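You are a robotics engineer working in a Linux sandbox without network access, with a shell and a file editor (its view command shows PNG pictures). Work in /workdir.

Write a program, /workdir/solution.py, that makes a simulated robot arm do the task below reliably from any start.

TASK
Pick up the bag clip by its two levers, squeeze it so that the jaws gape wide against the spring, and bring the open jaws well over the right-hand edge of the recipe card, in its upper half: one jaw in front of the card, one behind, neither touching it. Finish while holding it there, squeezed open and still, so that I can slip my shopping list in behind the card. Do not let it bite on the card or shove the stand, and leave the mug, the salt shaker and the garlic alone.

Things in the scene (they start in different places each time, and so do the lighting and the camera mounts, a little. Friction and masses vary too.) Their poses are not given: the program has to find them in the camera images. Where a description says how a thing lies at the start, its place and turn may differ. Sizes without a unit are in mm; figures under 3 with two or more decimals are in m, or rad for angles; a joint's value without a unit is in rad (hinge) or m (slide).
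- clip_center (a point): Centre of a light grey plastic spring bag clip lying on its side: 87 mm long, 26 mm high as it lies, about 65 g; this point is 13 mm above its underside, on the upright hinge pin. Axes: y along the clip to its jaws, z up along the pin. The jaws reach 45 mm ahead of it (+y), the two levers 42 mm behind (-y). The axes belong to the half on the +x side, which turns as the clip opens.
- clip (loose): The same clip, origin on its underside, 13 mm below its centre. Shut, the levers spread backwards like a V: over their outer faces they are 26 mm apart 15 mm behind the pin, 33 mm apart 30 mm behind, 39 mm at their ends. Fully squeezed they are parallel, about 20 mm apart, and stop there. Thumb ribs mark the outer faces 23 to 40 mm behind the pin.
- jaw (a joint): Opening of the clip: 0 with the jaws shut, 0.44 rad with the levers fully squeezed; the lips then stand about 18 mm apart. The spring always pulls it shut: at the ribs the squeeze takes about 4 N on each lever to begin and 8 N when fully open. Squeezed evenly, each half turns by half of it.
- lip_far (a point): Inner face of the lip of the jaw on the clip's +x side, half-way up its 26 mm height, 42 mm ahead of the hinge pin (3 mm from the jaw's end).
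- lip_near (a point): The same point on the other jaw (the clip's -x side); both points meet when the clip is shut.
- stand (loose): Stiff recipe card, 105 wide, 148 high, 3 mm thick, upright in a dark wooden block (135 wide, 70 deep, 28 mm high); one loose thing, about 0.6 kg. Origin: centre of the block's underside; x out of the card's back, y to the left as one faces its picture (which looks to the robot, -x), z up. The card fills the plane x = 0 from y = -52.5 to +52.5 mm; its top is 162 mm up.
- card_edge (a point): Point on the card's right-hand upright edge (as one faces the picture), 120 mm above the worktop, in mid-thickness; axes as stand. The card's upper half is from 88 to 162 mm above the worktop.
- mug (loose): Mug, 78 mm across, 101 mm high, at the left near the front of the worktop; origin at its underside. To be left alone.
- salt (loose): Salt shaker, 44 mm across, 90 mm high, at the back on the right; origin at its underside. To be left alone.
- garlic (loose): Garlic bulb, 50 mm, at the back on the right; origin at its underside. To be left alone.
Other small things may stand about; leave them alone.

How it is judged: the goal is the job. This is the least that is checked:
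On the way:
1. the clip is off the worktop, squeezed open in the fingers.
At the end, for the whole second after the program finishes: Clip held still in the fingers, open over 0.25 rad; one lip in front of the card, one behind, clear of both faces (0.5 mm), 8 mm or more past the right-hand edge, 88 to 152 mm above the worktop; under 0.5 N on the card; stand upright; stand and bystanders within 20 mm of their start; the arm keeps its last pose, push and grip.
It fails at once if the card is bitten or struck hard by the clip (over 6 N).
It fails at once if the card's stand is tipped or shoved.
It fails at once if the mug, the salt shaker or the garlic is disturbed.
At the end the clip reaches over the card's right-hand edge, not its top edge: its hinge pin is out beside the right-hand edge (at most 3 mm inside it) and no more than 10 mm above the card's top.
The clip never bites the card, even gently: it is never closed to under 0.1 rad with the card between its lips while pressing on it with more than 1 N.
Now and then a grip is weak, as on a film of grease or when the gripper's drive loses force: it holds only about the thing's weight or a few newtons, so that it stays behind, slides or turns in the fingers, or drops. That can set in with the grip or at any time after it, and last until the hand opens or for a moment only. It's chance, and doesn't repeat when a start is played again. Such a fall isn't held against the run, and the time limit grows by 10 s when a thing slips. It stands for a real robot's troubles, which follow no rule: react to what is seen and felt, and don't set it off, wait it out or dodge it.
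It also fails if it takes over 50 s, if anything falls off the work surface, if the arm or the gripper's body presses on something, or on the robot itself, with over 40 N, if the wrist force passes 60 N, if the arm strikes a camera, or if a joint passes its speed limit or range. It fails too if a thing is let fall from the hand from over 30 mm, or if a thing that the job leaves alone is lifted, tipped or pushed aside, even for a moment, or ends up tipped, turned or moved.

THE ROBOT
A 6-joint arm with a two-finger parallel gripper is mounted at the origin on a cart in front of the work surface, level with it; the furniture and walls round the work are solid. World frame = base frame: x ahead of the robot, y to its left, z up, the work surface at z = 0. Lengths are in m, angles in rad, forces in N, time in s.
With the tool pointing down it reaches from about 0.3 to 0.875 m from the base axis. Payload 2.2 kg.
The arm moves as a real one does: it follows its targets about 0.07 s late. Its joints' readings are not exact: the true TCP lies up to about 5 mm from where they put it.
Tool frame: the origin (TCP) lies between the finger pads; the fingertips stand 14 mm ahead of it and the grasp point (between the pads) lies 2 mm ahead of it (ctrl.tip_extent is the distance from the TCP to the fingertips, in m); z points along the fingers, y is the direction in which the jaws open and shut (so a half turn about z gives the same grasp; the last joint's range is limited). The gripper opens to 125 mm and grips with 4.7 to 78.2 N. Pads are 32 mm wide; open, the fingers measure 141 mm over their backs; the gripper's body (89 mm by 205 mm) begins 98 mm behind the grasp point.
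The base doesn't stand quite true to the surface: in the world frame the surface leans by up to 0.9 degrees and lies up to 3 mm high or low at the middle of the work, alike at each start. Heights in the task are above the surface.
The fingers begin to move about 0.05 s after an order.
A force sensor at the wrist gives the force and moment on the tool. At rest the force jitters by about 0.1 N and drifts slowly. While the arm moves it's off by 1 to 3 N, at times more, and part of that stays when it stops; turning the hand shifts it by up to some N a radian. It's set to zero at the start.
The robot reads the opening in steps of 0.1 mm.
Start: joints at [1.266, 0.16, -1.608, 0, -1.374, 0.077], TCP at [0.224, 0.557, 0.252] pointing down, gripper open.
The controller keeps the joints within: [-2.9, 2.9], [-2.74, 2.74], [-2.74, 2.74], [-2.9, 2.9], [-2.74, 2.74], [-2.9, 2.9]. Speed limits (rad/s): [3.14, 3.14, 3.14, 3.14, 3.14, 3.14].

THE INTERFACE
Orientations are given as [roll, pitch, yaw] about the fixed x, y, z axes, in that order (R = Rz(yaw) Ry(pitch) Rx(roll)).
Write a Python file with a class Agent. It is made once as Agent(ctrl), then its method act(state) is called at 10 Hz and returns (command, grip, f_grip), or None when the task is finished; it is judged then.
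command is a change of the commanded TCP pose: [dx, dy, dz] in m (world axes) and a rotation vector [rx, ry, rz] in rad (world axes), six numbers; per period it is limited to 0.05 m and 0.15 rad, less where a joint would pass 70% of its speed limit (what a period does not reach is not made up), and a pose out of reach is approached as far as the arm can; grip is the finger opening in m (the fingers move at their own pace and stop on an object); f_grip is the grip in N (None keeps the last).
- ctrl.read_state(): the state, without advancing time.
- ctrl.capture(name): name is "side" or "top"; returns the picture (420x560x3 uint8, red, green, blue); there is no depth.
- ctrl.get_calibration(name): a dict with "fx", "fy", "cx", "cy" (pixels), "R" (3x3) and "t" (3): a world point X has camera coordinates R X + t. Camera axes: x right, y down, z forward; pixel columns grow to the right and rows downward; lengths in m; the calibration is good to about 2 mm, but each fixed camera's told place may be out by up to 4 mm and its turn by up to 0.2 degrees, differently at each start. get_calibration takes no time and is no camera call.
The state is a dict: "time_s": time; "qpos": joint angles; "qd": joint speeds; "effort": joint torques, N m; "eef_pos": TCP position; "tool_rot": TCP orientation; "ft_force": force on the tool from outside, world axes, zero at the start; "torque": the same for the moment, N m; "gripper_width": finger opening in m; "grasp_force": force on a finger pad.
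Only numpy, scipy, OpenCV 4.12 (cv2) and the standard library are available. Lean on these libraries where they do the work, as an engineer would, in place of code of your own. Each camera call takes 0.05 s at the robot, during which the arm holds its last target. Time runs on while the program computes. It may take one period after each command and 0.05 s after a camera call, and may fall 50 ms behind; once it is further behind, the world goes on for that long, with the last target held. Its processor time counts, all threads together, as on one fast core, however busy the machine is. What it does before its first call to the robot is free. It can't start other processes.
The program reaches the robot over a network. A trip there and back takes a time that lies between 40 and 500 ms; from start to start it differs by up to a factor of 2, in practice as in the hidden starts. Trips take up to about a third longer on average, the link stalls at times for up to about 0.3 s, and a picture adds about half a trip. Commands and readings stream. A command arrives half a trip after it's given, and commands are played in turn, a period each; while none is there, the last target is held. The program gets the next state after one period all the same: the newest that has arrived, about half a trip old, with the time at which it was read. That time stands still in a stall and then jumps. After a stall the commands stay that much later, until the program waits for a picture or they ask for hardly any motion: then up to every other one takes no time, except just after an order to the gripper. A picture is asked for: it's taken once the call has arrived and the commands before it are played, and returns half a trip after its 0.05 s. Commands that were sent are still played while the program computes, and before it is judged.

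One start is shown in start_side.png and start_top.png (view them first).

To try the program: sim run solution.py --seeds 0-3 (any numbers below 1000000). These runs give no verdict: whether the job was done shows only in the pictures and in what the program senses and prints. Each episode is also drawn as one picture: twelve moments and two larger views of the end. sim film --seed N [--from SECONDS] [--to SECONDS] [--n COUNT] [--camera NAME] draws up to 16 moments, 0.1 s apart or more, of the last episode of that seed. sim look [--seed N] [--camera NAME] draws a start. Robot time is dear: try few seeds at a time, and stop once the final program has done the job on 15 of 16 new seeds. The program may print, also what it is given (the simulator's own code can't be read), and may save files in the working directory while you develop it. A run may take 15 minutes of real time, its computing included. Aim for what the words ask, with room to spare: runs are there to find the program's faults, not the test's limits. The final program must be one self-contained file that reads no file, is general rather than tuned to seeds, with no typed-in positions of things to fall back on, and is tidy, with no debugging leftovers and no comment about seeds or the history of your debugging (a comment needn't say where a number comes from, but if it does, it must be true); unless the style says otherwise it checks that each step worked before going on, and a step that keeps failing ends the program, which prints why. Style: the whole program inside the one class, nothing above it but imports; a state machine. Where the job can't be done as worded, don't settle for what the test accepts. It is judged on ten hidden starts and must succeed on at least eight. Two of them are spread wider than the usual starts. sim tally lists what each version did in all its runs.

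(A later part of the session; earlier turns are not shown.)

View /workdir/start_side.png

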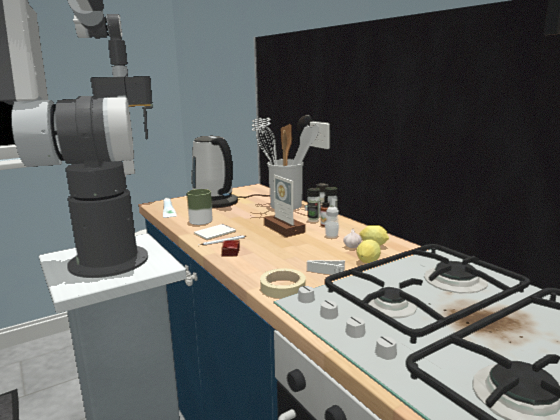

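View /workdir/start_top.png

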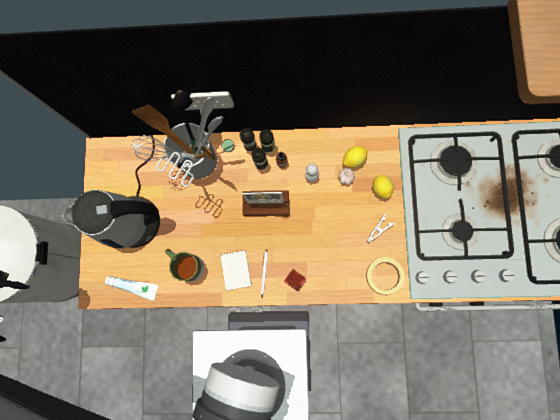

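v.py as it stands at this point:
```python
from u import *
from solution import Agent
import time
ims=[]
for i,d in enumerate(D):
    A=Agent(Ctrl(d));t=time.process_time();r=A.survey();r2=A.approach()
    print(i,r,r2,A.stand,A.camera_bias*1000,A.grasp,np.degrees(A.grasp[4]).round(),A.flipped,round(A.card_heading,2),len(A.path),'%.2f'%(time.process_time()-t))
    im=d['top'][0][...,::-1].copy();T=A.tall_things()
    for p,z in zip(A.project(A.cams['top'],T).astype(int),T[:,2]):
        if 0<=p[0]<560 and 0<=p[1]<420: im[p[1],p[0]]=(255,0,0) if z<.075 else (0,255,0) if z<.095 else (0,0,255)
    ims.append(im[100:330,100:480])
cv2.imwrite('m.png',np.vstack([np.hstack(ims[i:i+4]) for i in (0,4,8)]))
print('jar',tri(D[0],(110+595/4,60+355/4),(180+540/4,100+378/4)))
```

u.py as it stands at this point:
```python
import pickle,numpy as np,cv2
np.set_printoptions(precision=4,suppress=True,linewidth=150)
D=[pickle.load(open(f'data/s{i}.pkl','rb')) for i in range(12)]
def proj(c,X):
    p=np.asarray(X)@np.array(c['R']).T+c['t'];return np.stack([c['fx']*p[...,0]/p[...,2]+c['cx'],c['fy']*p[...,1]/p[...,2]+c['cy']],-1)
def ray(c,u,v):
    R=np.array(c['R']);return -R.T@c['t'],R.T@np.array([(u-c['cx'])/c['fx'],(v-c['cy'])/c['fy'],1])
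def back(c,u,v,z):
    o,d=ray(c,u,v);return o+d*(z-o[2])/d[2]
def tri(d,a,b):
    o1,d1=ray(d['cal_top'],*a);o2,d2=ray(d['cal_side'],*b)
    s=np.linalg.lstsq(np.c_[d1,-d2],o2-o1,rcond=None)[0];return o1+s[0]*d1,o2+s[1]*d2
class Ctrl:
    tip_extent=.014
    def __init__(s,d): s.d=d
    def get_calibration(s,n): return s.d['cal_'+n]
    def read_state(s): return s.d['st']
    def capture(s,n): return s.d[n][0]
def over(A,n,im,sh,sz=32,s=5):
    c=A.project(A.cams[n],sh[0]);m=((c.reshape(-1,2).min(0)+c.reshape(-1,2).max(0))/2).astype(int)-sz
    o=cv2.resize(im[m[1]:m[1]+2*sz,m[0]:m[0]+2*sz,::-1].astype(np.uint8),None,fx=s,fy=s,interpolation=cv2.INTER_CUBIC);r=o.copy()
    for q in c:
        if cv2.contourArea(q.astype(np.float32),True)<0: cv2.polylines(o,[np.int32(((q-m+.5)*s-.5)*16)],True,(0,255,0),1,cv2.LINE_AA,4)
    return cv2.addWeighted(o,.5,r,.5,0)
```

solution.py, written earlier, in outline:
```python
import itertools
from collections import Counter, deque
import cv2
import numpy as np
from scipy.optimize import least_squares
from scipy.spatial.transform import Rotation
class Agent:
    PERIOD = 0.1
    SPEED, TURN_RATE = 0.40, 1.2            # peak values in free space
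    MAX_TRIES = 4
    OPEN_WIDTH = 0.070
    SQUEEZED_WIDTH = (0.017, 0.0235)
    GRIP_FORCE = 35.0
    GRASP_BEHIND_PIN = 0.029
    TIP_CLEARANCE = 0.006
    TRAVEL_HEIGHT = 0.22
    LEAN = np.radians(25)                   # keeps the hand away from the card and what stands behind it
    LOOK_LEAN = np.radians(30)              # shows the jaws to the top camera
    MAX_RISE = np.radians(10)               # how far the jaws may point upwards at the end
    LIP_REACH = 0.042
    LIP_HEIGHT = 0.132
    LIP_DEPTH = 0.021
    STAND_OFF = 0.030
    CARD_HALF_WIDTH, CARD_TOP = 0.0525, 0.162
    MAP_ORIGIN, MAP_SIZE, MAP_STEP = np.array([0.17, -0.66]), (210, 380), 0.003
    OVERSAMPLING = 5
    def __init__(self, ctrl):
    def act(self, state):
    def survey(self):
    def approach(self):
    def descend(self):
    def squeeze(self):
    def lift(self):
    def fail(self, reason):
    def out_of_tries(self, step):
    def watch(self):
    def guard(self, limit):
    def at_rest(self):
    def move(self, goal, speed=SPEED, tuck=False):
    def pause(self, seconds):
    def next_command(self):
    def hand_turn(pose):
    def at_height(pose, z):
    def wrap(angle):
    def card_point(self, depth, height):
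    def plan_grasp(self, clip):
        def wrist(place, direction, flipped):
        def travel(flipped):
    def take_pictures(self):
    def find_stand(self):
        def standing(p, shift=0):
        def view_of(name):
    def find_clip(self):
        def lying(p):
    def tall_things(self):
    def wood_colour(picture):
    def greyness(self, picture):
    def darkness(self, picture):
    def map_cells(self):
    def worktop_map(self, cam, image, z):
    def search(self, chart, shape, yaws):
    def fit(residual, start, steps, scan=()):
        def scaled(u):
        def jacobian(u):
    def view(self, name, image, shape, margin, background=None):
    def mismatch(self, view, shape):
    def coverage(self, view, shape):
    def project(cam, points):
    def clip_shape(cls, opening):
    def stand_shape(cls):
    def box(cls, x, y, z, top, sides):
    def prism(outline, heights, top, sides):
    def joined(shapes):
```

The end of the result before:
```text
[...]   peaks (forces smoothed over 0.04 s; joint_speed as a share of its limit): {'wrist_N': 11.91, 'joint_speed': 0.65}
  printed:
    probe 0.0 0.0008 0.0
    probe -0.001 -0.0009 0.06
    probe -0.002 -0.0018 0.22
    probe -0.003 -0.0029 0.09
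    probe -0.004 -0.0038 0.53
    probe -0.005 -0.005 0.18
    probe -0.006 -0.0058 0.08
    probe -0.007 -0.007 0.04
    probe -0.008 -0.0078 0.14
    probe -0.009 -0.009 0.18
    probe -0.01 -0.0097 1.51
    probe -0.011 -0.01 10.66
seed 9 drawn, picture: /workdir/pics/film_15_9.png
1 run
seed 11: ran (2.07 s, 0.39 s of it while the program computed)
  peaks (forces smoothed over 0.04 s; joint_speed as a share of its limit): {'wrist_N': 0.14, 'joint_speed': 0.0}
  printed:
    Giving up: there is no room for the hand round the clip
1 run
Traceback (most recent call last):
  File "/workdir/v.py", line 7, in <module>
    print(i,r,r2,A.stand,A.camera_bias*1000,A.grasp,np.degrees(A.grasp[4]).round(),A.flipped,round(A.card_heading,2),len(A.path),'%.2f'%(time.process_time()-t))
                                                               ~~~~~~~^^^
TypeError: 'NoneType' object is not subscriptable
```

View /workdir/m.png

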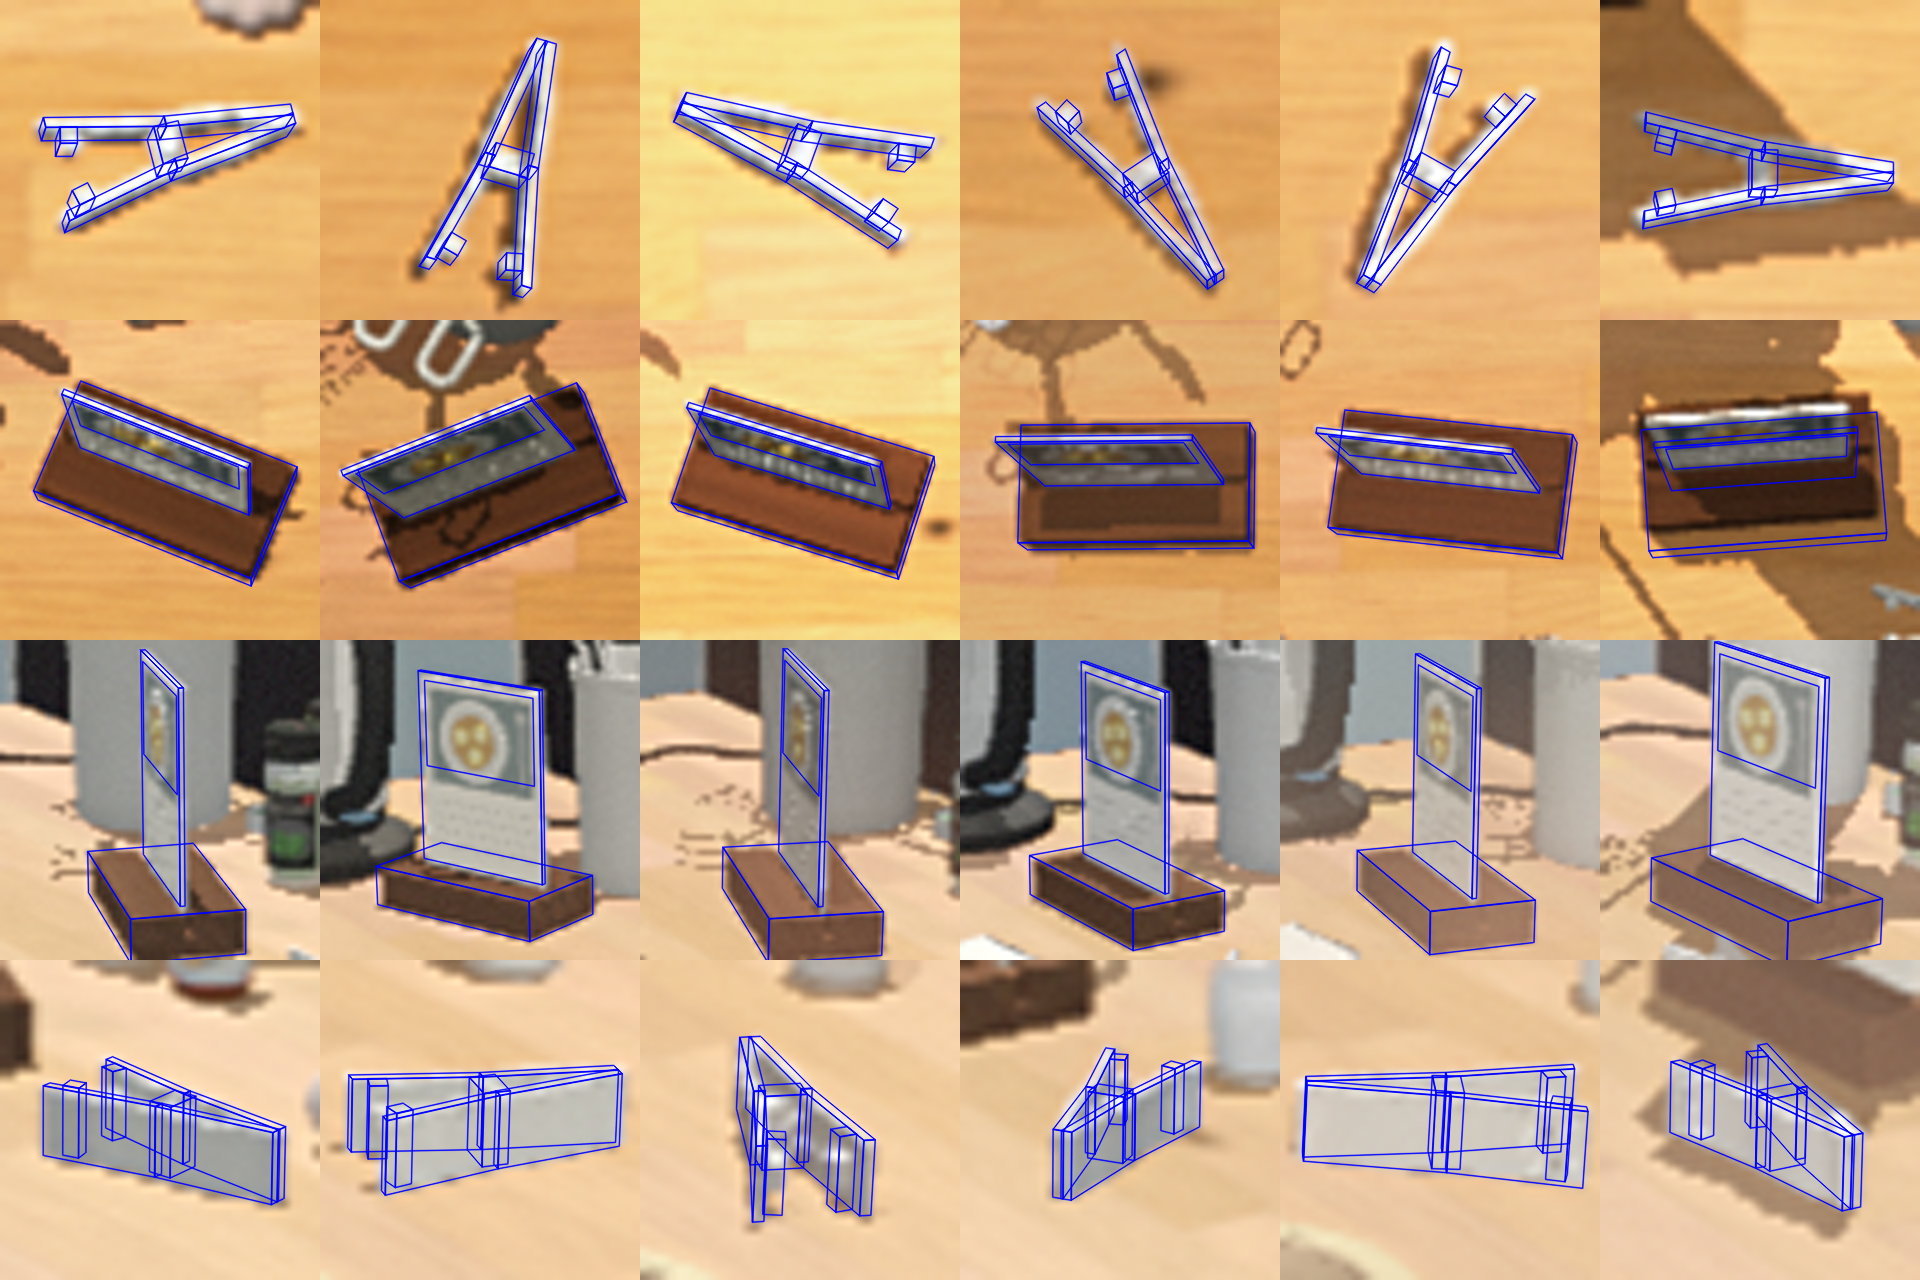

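```bash
cd /workdir; sed -i 's/^    print(i,r,r2.*/    pass/' v.py; python3 v.py; cat > w.py <<'E'
from u import *
import glob
rows=[]
for f in sorted(glob.glob('data/e_*')):
    e=pickle.load(open(f,'rb'))
    if not e['shots']: print(e['stand']);continue
    r=[]
    for n in('top','side'):
      for pose,p in e['shots']:
        m=proj(e['cams'][n],pose[:3]).astype(int)-(50,50)
        r.append(cv2.resize(p[n][m[1]:m[1]+90,m[0]:m[0]+80,::-1].astype(np.uint8),None,fx=4,fy=4,interpolation=cv2.INTER_CUBIC))
    rows.append(np.hstack(r));L=e['log']
cv2.imwrite('m2.png',np.vstack(rows))
for s,st,p in L:
    if s!='probe':print(s,'%.2f'%st['time_s'],((st['eef_pos']-p[:3])*1000).round(1),np.abs(st['qd']).max().round(2),st['ft_force'].round(1),st['torque'].round(2),round(st['gripper_width']*1000,1),round(st['grasp_force'],1))
E
python3 w.py
```

View /workdir/m.png

View /workdir/m2.png

View /workdir/pics/film_14_1.png

```text
Giving up: there is no room for the hand round the clip
jar (array([ 0.6351, -0.0452,  0.0981]), array([ 0.632 , -0.0431,  0.0973]))
[ 0.4706 -0.083   0.0748]
descend 0.00 [-1.   3.8  0.1] 0.0 [0. 0. 0.] [0.01 0.   0.  ] 125.0 0.0
descend 0.98 [-3.9 15.4  0.6] 0.0 [-0.1  0.1 -0.1] [ 0.   -0.01 -0.  ] 125.0 0.0
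descend 1.08 [-8.7 34.6  1.4] 0.01 [ 0.1  0.4 -0.3] [ 0.02 -0.01  0.01] 125.0 0.0
descend 1.18 [-14.9  59.2   3.5] 0.13 [-0.6  0.3  0.6] [-0.02  0.03  0.  ] 108.0 0.0
descend 1.28 [-21.3  84.    4. ] 0.38 [-0.1  0.4  0.3] [-0.04  0.05  0.01] 81.6 0.0
descend 1.38 [-26.4 104.    4.7] 0.55 [0.4 0.5 0.4] [-0.06  0.05  0.  ] 71.4 0.0
descend 1.47 [-30.7 121.8   5.8] 0.71 [ 0.3  1.  -1. ] [-0.03  0.04  0.01] 70.3 0.0
descend 1.58 [-30.7 122.2   6.5] 0.87 [-0.4  0.6 -0.9] [-0.11  0.02 -0.  ] 70.1 0.0
descend 1.68 [-30.8 122.6   7.1] 0.94 [-0.2 -0.4  0.1] [-0.14  0.02 -0.  ] 70.1 0.0
descend 1.78 [-30.7 122.3   7.6] 0.91 [-0.6  0.3  0.6] [-0.13  0.03 -0.01] 70.1 0.0
descend 1.88 [-30.7 122.3   7.8] 0.89 [-0.4  0.6  1.4] [-0.14  0.05 -0.01] 70.1 0.0
descend 1.98 [-30.7 122.4   8. ] 0.81 [ 0.5 -2.3  0. ] [-0.35  0.01 -0.05] 70.1 0.0
descend 2.08 [-31.9 129.9   8.4] 0.82 [0.3 0.5 0.1] [-0.12  0.19  0.  ] 70.1 0.0
descend 2.17 [-32.4 133.3   8.5] 0.85 [ 0.7  0.9 -1. ] [-0.12  0.18  0.  ] 70.1 0.0
descend 2.28 [-30.4 126.7   8.4] 0.97 [ 1.4 -0.2  1. ] [-0.22  0.17 -0.01] 70.1 0.0
descend 2.38 [-29.9 126.4   8.7] 1.08 [ 0.4 -0.1  0.6] [-0.19  0.2  -0.02] 70.1 0.0
descend 2.48 [-30.4 126.    8.6] 1.18 [ 0.7 -0.  -0.6] [-0.16  0.23 -0.02] 70.1 0.0
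descend 2.58 [-30.6 125.9   8.5] 1.26 [ 0.2  1.  -0.3] [-0.14  0.28 -0.01] 70.1 0.0
descend 2.68 [-30.5 125.8   8.6] 1.3 [-0.1 -0.9  0.8] [-0.1   0.31 -0.01] 70.1 0.0
descend 2.78 [-30.5 125.7   8.8] 1.3 [-0.4  0.5  1.5] [-0.08  0.36  0.01] 70.1 0.0
descend 2.88 [-31.2 125.4   7.8] 1.24 [-1.3  0.9 -0.1] [-0.04  0.42 -0.  ] 70.1 0.0
descend 2.98 [-31.9 125.4   7. ] 1.15 [-1.5  0.5 -0.6] [0.01 0.43 0.01] 70.1 0.0
descend 3.08 [-31.  121.5   7. ] 1.03 [-1.   0.3 -1.3] [0.05 0.47 0.01] 70.1 0.0
descend 3.17 [-30.  116.4   6.7] 0.91 [-1.3  0.5 -0.1] [ 0.05  0.51 -0.  ] 70.1 0.0
descend 3.27 [-24.5  94.1   5.8] 0.79 [-0.2  1.  -1.2] [0.11 0.52 0.02] 70.1 0.0
descend 3.38 [-17.9  66.7   4.4] 0.6 [-1.2 -0.7 -0.9] [ 0.14  0.55 -0.  ] 70.1 0.0
descend 3.48 [-11.9  41.4   2.9] 0.47 [-0.9  0.6 -1.1] [ 0.17  0.6  -0.01] 70.1 0.0
descend 3.58 [-6.6 20.2  6.7] 0.33 [-2.1  0.1 -1.7] [ 0.18  0.61 -0.01] 70.1 0.0
descend 3.68 [-2.7  6.8 20.6] 0.2 [-2.   0.2 -1.3] [ 0.19  0.64 -0.02] 70.1 0.0
descend 3.78 [-0.5  1.1 44.3] 0.07 [-2.1  0.8 -0.5] [ 0.21  0.66 -0.01] 70.1 0.0
descend 3.88 [ 1.5 -0.3 76.9] 0.11 [-1.9  0.9 -0.2] [ 0.2   0.61 -0.01] 70.1 0.0
descend 3.98 [  3.7  -1.8 101.1] 0.32 [-1.4  0.1  1.6] [ 0.11  0.46 -0.04] 70.1 0.0
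descend 4.08 [  2.9  -0.9 101.9] 0.55 [-1.6  0.1  0.5] [ 0.19  0.58 -0.01] 70.1 0.0
descend 4.18 [ 3.7 -1.2 85.6] 0.78 [-0.7 -0.7  0.9] [ 0.14  0.45 -0.02] 70.1 0.0
descend 4.28 [ 2.   0.4 53.9] 0.79 [-0.8  0.7 -1.7] [ 0.22  0.59 -0.  ] 70.1 0.0
descend 4.38 [-0.1  1.9 26.2] 0.57 [-1.7  1.1 -1.4] [0.31 0.76 0.02] 70.1 0.0
descend 4.48 [0.1 1.8 8.2] 0.38 [-2.   1.3 -0.7] [0.28 0.67 0.02] 70.1 0.0
descend 4.58 [0.1 1.4 0.2] 0.1 [-2.5  0.9 -1.3] [ 0.28  0.77 -0.  ] 70.1 0.0
probe0 4.68 [1.2 0.4 0.6] 0.02 [-1.9  0.4 -0.4] [ 0.19  0.66 -0.02] 70.1 0.0
probe0 4.78 [ 1.6 -0.1  2.8] 0.01 [-1.9  0.3  0. ] [ 0.18  0.64 -0.03] 70.1 0.0
probe0 4.88 [ 1.6 -0.3  5.5] 0.01 [-1.6  0.1 -0.3] [ 0.19  0.61 -0.03] 70.1 0.0
probe0 4.98 [ 1.5 -0.3  8.8] 0.01 [-2.2 -0.  -0.3] [ 0.2   0.66 -0.02] 70.1 0.0
probe0 5.08 [ 2.1 -0.8 13. ] 0.04 [-1.6  0.5  0.2] [ 0.17  0.58 -0.02] 70.1 0.0
probe0 5.18 [ 1.6 -0.5 15.1] 0.07 [-1.7  0.6  0.3] [ 0.21  0.61 -0.01] 70.1 0.0
probe0 5.28 [ 1.2 -0.3 16.4] 0.09 [-1.9  0.4 -0.6] [ 0.2   0.61 -0.01] 70.1 0.0
probe0 5.38 [ 1.2 -0.2 17. ] 0.11 [-1.8  0.1 -0.3] [ 0.2   0.61 -0.02] 70.1 0.0
probe0 5.48 [ 1.  -0.1 16.3] 0.12 [-1.8  0.7 -0.4] [ 0.21  0.61 -0.02] 70.1 0.0
probe0 5.58 [ 0.8 -0.  14.6] 0.12 [-1.8  0.6 -0.3] [ 0.2   0.63 -0.02] 70.1 0.0
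probe0 5.68 [ 0.9 -0.1 12.2] 0.12 [-1.7  0.5 -0.6] [ 0.2   0.62 -0.01] 70.1 0.0
probe0 5.78 [ 0.8 -0.   8.9] 0.11 [-1.6  0.4 -0.7] [ 0.21  0.64 -0.02] 70.1 0.0
probe0 5.88 [0.7 0.  5.5] 0.08 [-2.1  0.5 -0.7] [ 0.22  0.64 -0.02] 70.1 0.0
probe0 5.98 [ 0.8 -0.   2.8] 0.06 [-2.6  0.2 -0.5] [ 0.2   0.64 -0.02] 70.1 0.0
probe0 6.08 [ 0.9 -0.1  1.1] 0.03 [-1.6  0.2 -0.2] [ 0.21  0.64 -0.01] 70.1 0.0
squeeze 11.68 [ 1.1 -0.2 -4.6] 0.0 [-7.5  3.2 12.4] [0.39 0.95 0.  ] 70.1 6.5
squeeze 11.78 [  1.1  -0.2 -10.1] 0.0 [-7.4  3.6 12.6] [ 0.4   0.94 -0.01] 70.1 6.5
squeeze 11.88 [  1.1  -0.2 -10.1] 0.0 [-7.6  3.5 12.4] [ 0.4   0.93 -0.  ] 70.1 6.5
squeeze 11.98 [ 0.4  0.3 -8.8] 0.16 [-1.9  0.4 -1.7] [0.28 0.72 0.01] 70.1 0.0
squeeze 12.08 [ 1.1 -0.6 -2.2] 0.16 [-1.  -0.1 -0.6] [ 0.16  0.58 -0.03] 70.1 0.0
squeeze 12.18 [ 1.9 -1.2  1.4] 0.01 [-1.  -0.1  0.5] [ 0.15  0.53 -0.02] 70.1 0.0
lift 12.28 [ 0.5 -0.   0.1] 0.01 [-2.3  1.1 -1. ] [0.27 0.71 0.  ] 70.1 0.0
lift 12.38 [ 1.1 -0.6  0.7] 0.01 [-1.3 -0.2 -0.1] [ 0.17  0.57 -0.02] 70.1 0.0
lift 12.47 [ 0.5 -0.2  0.1] 0.0 [-2.1  0.5 -0.4] [ 0.23  0.68 -0.02] 70.1 0.0
lift 12.58 [ 0.8 -0.4  0.3] 0.01 [-1.6  0.5 -0.2] [ 0.2   0.61 -0.02] 58.8 0.0
lift 12.68 [ 0.6 -0.3  0.1] 0.02 [-2.1  0.4 -0.3] [ 0.21  0.69 -0.04] 33.4 4.1
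lift 12.78 [ 0.6 -0.3  0.1] 0.01 [-2.1  0.4 -0.2] [ 0.16  0.62 -0.05] 18.4 34.9
lift 12.88 [ 0.7 -0.2  0.1] 0.0 [-1.8  0.2 -0.2] [ 0.15  0.63 -0.05] 18.4 34.9
lift 12.98 [ 0.8 -0.1  0.1] 0.0 [-1.9  0.2 -0.4] [ 0.16  0.65 -0.05] 18.4 34.9
lift 13.08 [ 0.8 -0.1  0.1] 0.0 [-2.1  0.3 -0.1] [ 0.16  0.65 -0.05] 18.4 34.9
lift 13.18 [ 0.8 -0.   0.1] 0.0 [-2.   0.3 -0.2] [ 0.14  0.65 -0.05] 18.4 34.9
go 13.28 [ 0.8 -0.  -3.8] 0.0 [-2.   0.3 -0.1] [ 0.15  0.66 -0.06] 18.4 34.9
go 13.38 [  0.8  -0.  -15.5] 0.0 [-2.1  0.5 -0.1] [ 0.15  0.65 -0.06] 18.4 34.9
go 13.48 [  0.8  -0.  -34.9] 0.0 [-2.   0.  -0.3] [ 0.14  0.65 -0.05] 18.4 34.9
go 13.58 [ -0.4   0.7 -61.4] 0.13 [-2.9  0.2 -1.7] [ 0.25  0.76 -0.02] 18.4 34.9
go 13.67 [ -2.    1.7 -91.1] 0.3 [-2.1  0.6 -2.8] [ 0.26  0.89 -0.03] 18.4 34.9
go 13.78 [  -1.9    1.8 -107.2] 0.49 [-2.6  0.1 -1.8] [ 0.27  0.81 -0.01] 18.4 34.9
go 13.88 [  -1.8    1.9 -110. ] 0.67 [-1.6 -0.4 -2. ] [ 0.27  0.79 -0.02] 18.4 34.9
go 13.98 [ -1.7   1.9 -97.2] 0.84 [-2.2  1.  -1.5] [ 0.26  0.8  -0.01] 18.4 34.9
go 14.08 [  0.1   0.8 -71.3] 0.8 [-0.1 -0.2 -0.3] [ 0.19  0.61 -0.02] 18.4 34.9
go 14.18 [  1.5  -0.2 -42.6] 0.6 [ 1.3 -0.7  2.1] [ 0.15  0.5  -0.02] 18.4 34.9
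go 14.28 [  0.5  -1.4 -20.6] 0.42 [-1.3  0.3  0.7] [ 0.21  0.57 -0.  ] 18.4 34.9
go 14.38 [-1.6 -5.9 -6.5] 0.25 [-1.4  0.2  0.7] [ 0.22  0.58 -0.01] 18.4 34.9
go 14.47 [ -4.7 -13.7  -0.5] 0.08 [-1.2  0.7  0.1] [ 0.2   0.57 -0.01] 18.4 34.9
go 14.58 [ -9.7 -23.1  -0.5] 0.19 [-2.4  0.4 -1.2] [ 0.19  0.73 -0.05] 18.4 34.9
go 14.68 [-13.7 -32.3  -1.2] 0.5 [-1.6  0.3 -1.1] [ 0.21  0.72 -0.03] 18.4 34.9
go 14.78 [-17.3 -40.9  -1.2] 0.81 [-1.3 -0.4 -1. ] [ 0.16  0.73 -0.03] 18.4 34.9
go 14.88 [-19.6 -46.6  -1.2] 1.11 [-1.2 -0.2 -0. ] [ 0.11  0.74 -0.03] 18.4 34.9
go 14.98 [-20.8 -49.2  -1.1] 1.37 [-1.3 -0.4 -0.4] [ 0.05  0.76 -0.02] 18.4 34.9
go 15.08 [-21.1 -49.9  -1.1] 1.46 [-1.1 -0.5 -0.4] [-0.05  0.76  0.  ] 18.4 34.9
go 15.18 [-21.1 -50.2  -1.1] 1.39 [-1.4 -0.4 -1.8] [-0.13  0.77  0.01] 18.4 34.9
go 15.28 [-21.2 -50.5  -1.2] 1.31 [-1.3  0.5 -1.4] [-0.23  0.77  0.01] 18.4 34.9
go 15.38 [-21.8 -52.2  -1.3] 1.23 [ 0.1 -0.9 -1.5] [-0.28  0.75  0.02] 18.4 34.9
go 15.47 [-22.1 -53.4  -1.5] 1.15 [-0.9 -1.1 -0.5] [-0.43  0.74 -0.01] 18.4 34.9
go 15.53 [-24.8 -60.   -1.5] 1.08 [-1.7 -0.  -1. ] [-0.48  0.75 -0.01] 18.4 34.9
go 15.68 [-21.5 -52.7  -1.8] 0.86 [-1.   0.4 -2. ] [-0.59  0.63  0.04] 18.4 34.9
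go 15.78 [-24.5 -57.7  -2.5] 0.83 [-5.8 -1.4 -2.3] [-0.77  1.1   0.17] 18.4 34.9
go 15.88 [-24.2 -59.3  -1.8] 0.85 [-1.3 -1.  -1. ] [-0.73  0.57  0.02] 18.4 34.9
go 15.97 [-23.9 -59.6  -2.2] 0.8 [-0.5 -1.2 -0.9] [-0.82  0.48  0.01] 18.4 34.9
go 16.08 [-23.  -58.1  -2.5] 0.75 [-0.9 -1.8 -2. ] [-0.91  0.39  0.  ] 18.4 34.9
go 16.18 [-21.9 -56.3  -2.6] 0.71 [-1.1  0.4 -1. ] [-0.93  0.27  0.01] 18.4 34.9
go 16.27 [-20.5 -53.1  -2.9] 0.67 [ 0.4  0.5 -1.3] [-0.97  0.17  0.  ] 18.4 34.9
go 16.38 [-16.6 -44.2  -3.2] 0.64 [ 0.6 -0.1 -0.9] [-1.    0.03  0.01] 18.4 34.9
go 16.48 [-11.9 -33.6  -3.7] 0.57 [ 0.5 -0.1 -1.5] [-0.99 -0.14 -0.06] 18.4 34.9
go 16.58 [ -6.7 -21.7  -4.3] 0.46 [ 1.7  0.8 -1.9] [-0.95 -0.31 -0.1 ] 18.4 34.9
go 16.68 [ -2.9 -12.2  -4.7] 0.35 [ 1.9  0.7 -1.2] [-0.94 -0.38 -0.09] 18.4 34.9
go 16.77 [-0.  -4.9 -4.8] 0.22 [ 2.7  0.8 -1.7] [-0.95 -0.48 -0.12] 18.4 34.9
go 16.88 [ 1.  -0.8 -3.5] 0.09 [ 1.9  1.2 -1.7] [-0.92 -0.45 -0.1 ] 18.4 34.9
go 16.98 [ 1.3 -0.2 -1.5] 0.02 [ 1.   0.4 -0.5] [-0.93 -0.39 -0.04] 18.4 34.9
shot 17.08 [ 0.8 -0.3  7.6] 0.01 [ 0.3  0.1 -1.5] [-0.99 -0.33  0.01] 18.4 34.9
shot 17.18 [ 1.  -0.3 34.7] 0.01 [ 0.6  0.7 -0.9] [-0.95 -0.35 -0.02] 18.4 34.9
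shot 17.27 [ 0.8 -0.3 61.1] 0.0 [ 0.4  0.6 -0.9] [-0.96 -0.35 -0.  ] 18.4 34.9
shot 17.38 [ 1.2 -0.4 69.6] 0.09 [-0.3  0.7  0.3] [-0.85 -0.22  0.05] 18.4 34.9
shot 17.48 [ 4.2 -0.6 58.6] 0.39 [1.8 0.4 3.2] [-0.71 -0.29 -0.04] 18.4 34.9
shot 17.58 [ 2.  -0.3 28.6] 0.38 [ 0.1  0.6 -2.5] [-1.03 -0.3   0.03] 18.4 34.9
shot 17.68 [-1.2  0.3  3.3] 0.17 [-0.1  0.8 -5.5] [-1.21 -0.43 -0.01] 18.4 34.9
shot 17.78 [-0.6  0.2 -1.8] 0.03 [ 1.6  0.7 -2.4] [-1.06 -0.45 -0.04] 18.4 34.9
shot 17.88 [ 0.8 -0.   0.2] 0.01 [ 1.8  0.5 -0.5] [-0.97 -0.42 -0.06] 18.4 34.9
shot 18.61 [ 1.  -0.1  0.6] 0.0 [ 0.9  0.5 -1.2] [-0.96 -0.35 -0.02] 18.4 34.9
shot 18.71 [ 1.  -0.2  0.5] 0.06 [ 0.1  0.8 -0.3] [-0.8  -0.26  0.02] 18.4 34.9
shot 18.79 [ 1.7 -3.1 -1.7] 0.25 [ 0.3 -1.4 -2.4] [-1.18 -0.35  0.04] 18.4 34.9
shot 18.91 [ 0.8 -3.9 -2.5] 0.68 [ 0.1 -3.3 -4.4] [-1.33 -0.28  0.08] 18.4 34.9
shot 19.01 [3.5 3.3 5.3] 0.25 [2.6 2.5 1.4] [-0.45 -0.47 -0.16] 18.4 34.9
shot 19.11 [1.9 1.2 2.8] 0.06 [ 1.   0.5 -1.5] [-0.71 -0.31 -0.05] 18.4 34.9
shot 19.21 [0.9 0.4 0.1] 0.02 [ 0.8  0.6 -1.5] [-0.72 -0.28 -0.01] 18.4 34.9
shot 19.88 [ 0.9 -0.3 -0.1] 0.0 [ 1.   0.4 -1. ] [-0.71 -0.26 -0.01] 18.4 34.9
shot 19.98 [ 1.  -0.4 -0.1] 0.09 [ 0.3  1.3 -0.3] [-0.56 -0.21 -0.01] 18.4 34.9
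shot 20.08 [ 0.3 -3.5 -1.5] 0.39 [-1.1  0.9 -0.5] [-0.57 -0.06  0.06] 18.4 34.9
shot 20.18 [ 0.1 -4.9 -2.1] 0.64 [ 0.2 -3.5 -2.9] [-1.1  -0.19  0.04] 18.4 34.9
shot 20.28 [1.5 2.7 3.7] 0.29 [2.  2.5 0.7] [-0.27 -0.36 -0.07] 18.4 34.9
shot 20.38 [0.8 1.3 2.2] 0.05 [ 2.   1.7 -0.6] [-0.33 -0.23 -0.05] 18.4 34.9
shot 20.47 [0.2 0.2 0.2] 0.03 [ 0.8  0.1 -1.4] [-0.49 -0.15 -0.02] 18.4 34.9
done 20.58 [-0.1 -0.2 -0.7] 0.01 [ 0.6  0.1 -0.8] [-0.48 -0.18 -0.  ] 18.4 34.9
```

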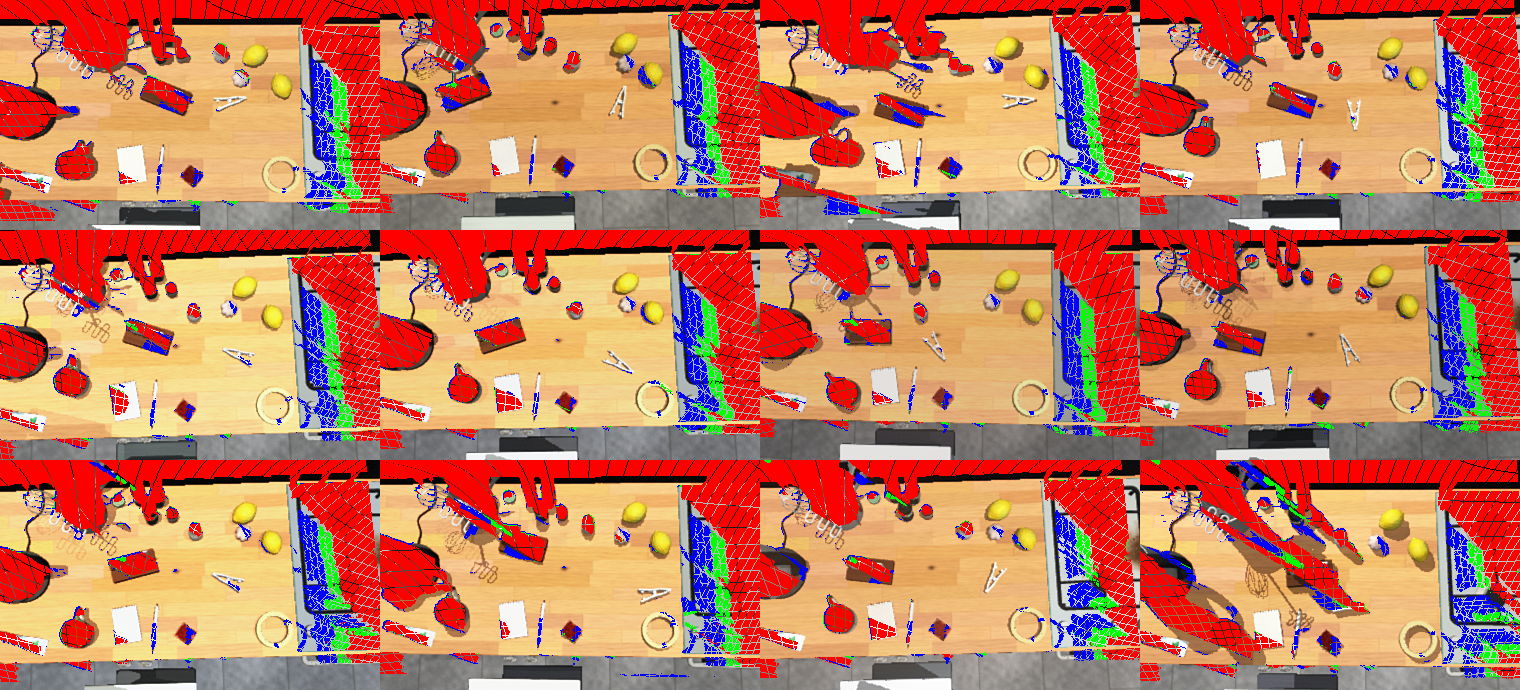

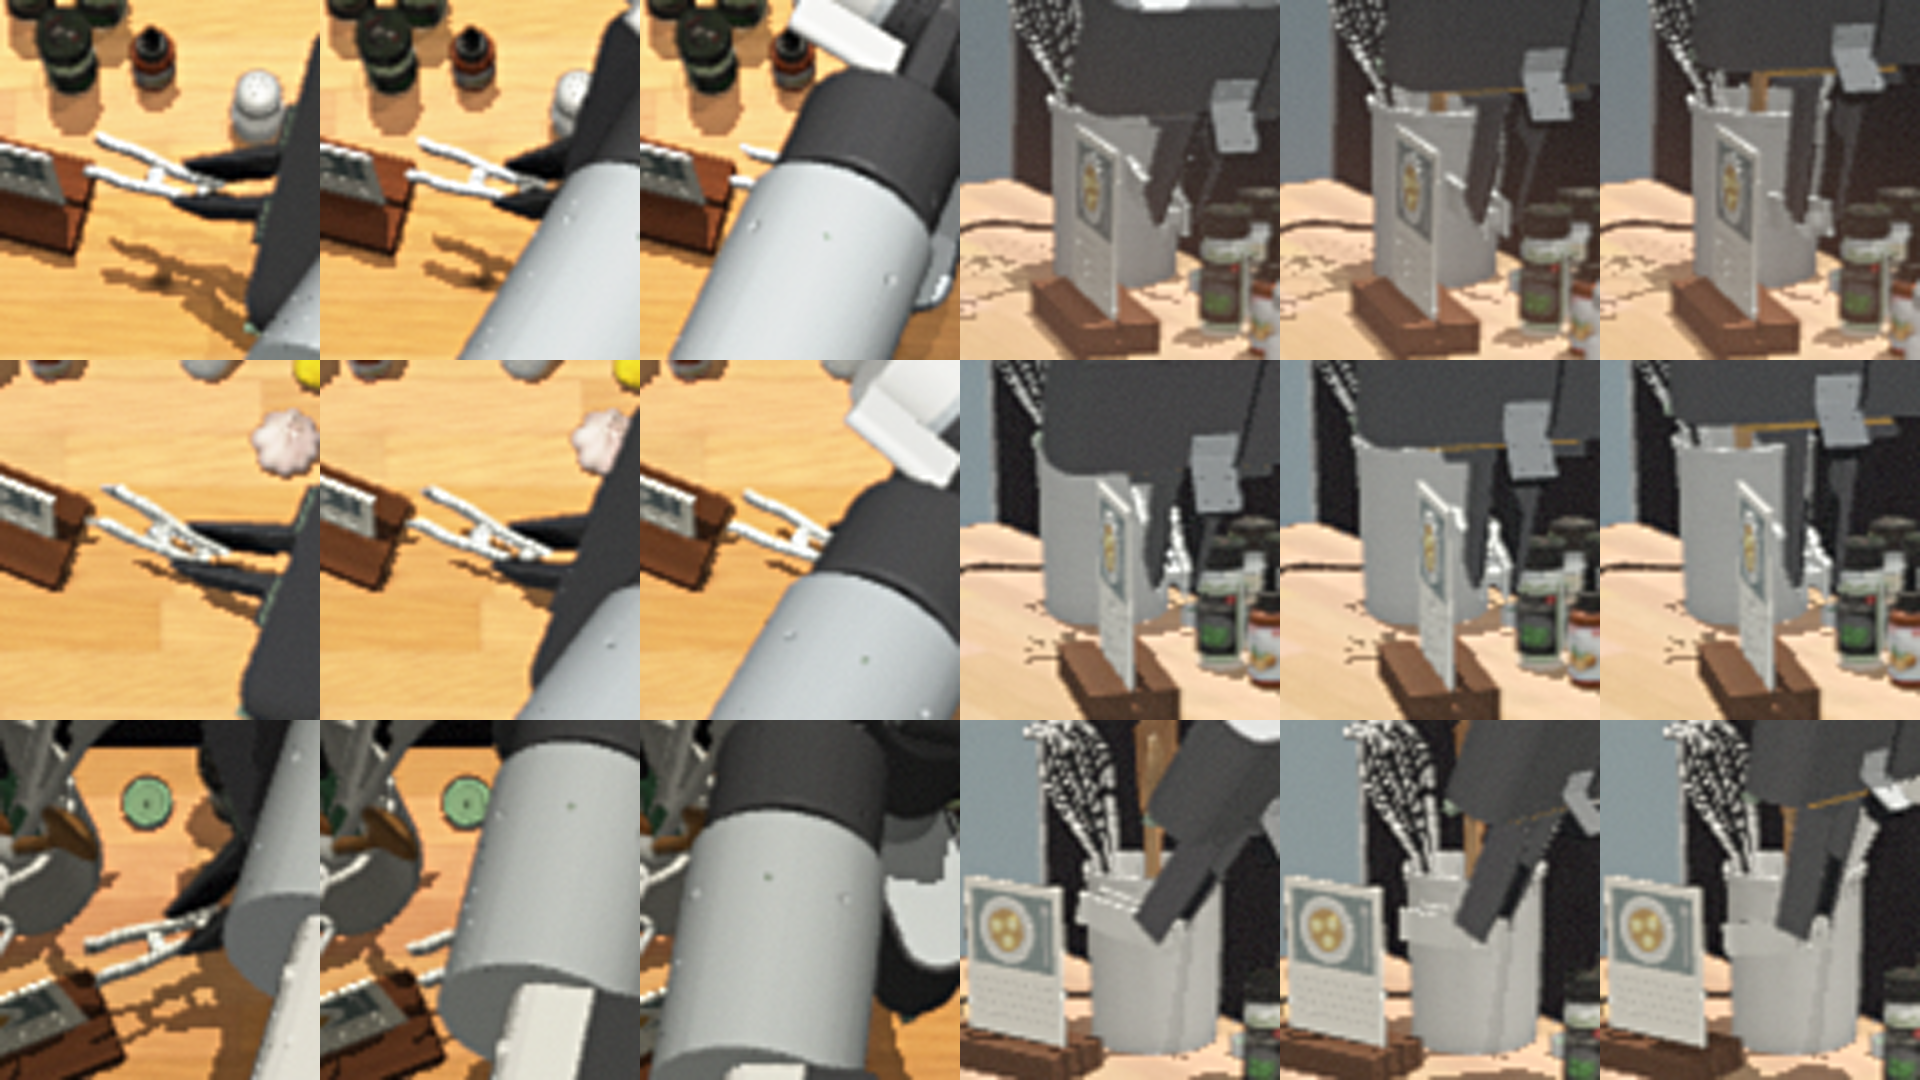

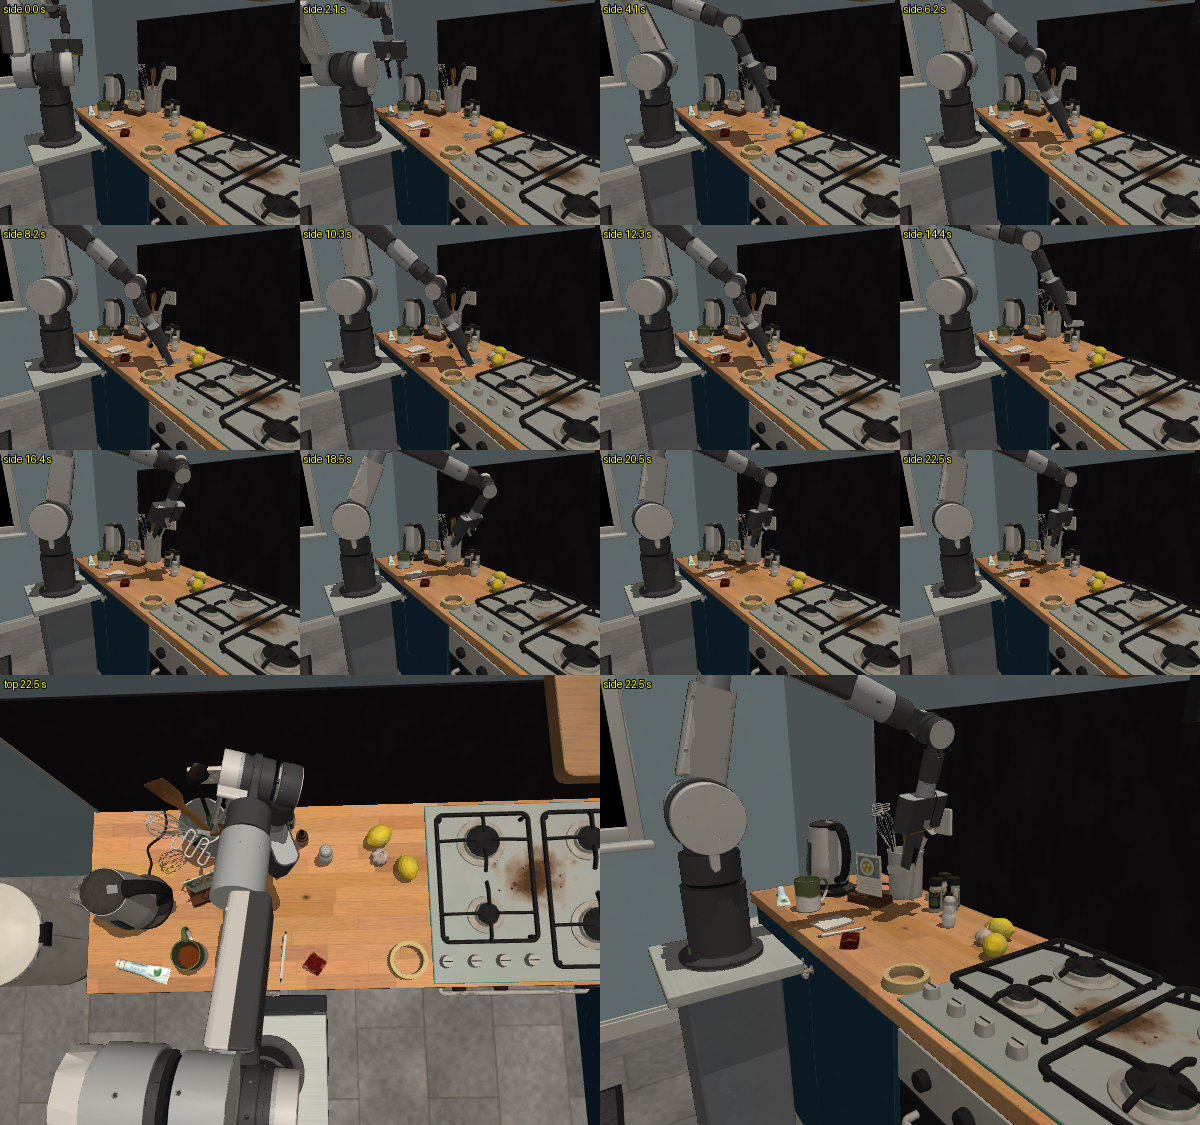

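```bash
cd /workdir; cat > k.py <<'E'
from u import *
import glob,itertools
from scipy.spatial.transform import Rotation as R
from solution import Agent
E=[e for e in (pickle.load(open(f,'rb')) for f in sorted(glob.glob('data/e_*'))) if e['shots']]
S=[st for e in E for _,st,_ in e['log']]
q=np.array([s['qpos'] for s in S]);P=np.array([s['eef_pos'] for s in S]);T=R.from_euler('xyz',[s['tool_rot'] for s in S])
print(q.min(0),q.max(0))
for sg in itertools.product((1,-1),repeat=5):
    a=q*np.r_[1,sg];F=[R.from_euler('z',a[:,0])]
    for i,ax in enumerate('yyzyz'):F.append(F[-1]*R.from_euler(ax,a[:,i+1]))
    d=F[-1].inv()*T;err=(d*d.mean().inv()).magnitude().max()
    if err<.05:
        print(sg,err,d.mean().as_rotvec())
        M=np.concatenate([f.as_matrix() for f in (F[0],F[1],F[2],F[3],F[5])],2).reshape(-1,15);x=np.linalg.lstsq(M,P.ravel(),rcond=1e-6)[0];print(x.reshape(-1,3),np.abs(M@x-P.ravel()).max())
A=Agent(Ctrl(D[0]));rows=[]
for e in E:
    A.cams=e['cams'];r=[]
    for n,k in (('top',0),('side',0),('side',2)):
        pose,p=e['shots'][k]
        sh=A.joined([A.box((-44.5,44.5),(-102.5,102.5),(96,190),1,1),A.box((-16,16),(9.2,17.2),(-14,96),1,1),A.box((-16,16),(-17.2,-9.2),(-14,96),1,1)])
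        r.append(over(A,n,np.clip(p[n]**.7*5.3,0,255),A.placed(sh,pose[:3],A.hand_turn(pose)),56,5))
    rows.append(np.hstack(r))
cv2.imwrite('m.png',np.vstack(rows))
E
python3 k.py
```

View /workdir/m.png

```text
[-0.762  -0.8785 -2.4669 -0.7016 -1.65   -2.2889] [ 1.2657  0.4553 -1.4754  0.6034 -0.4044  1.5589]
(1, -1, 1, -1, 1) 1.0497247495505565e-15 [0.     0.     3.1416]
[[ 0.      0.0053  0.3396]
 [ 0.      0.0053  0.4041]
 [ 0.      0.0053  0.2722]
 [ 0.     -0.0618  0.2722]
 [ 0.      0.      0.3794]] 1.2212453270876722e-15
```

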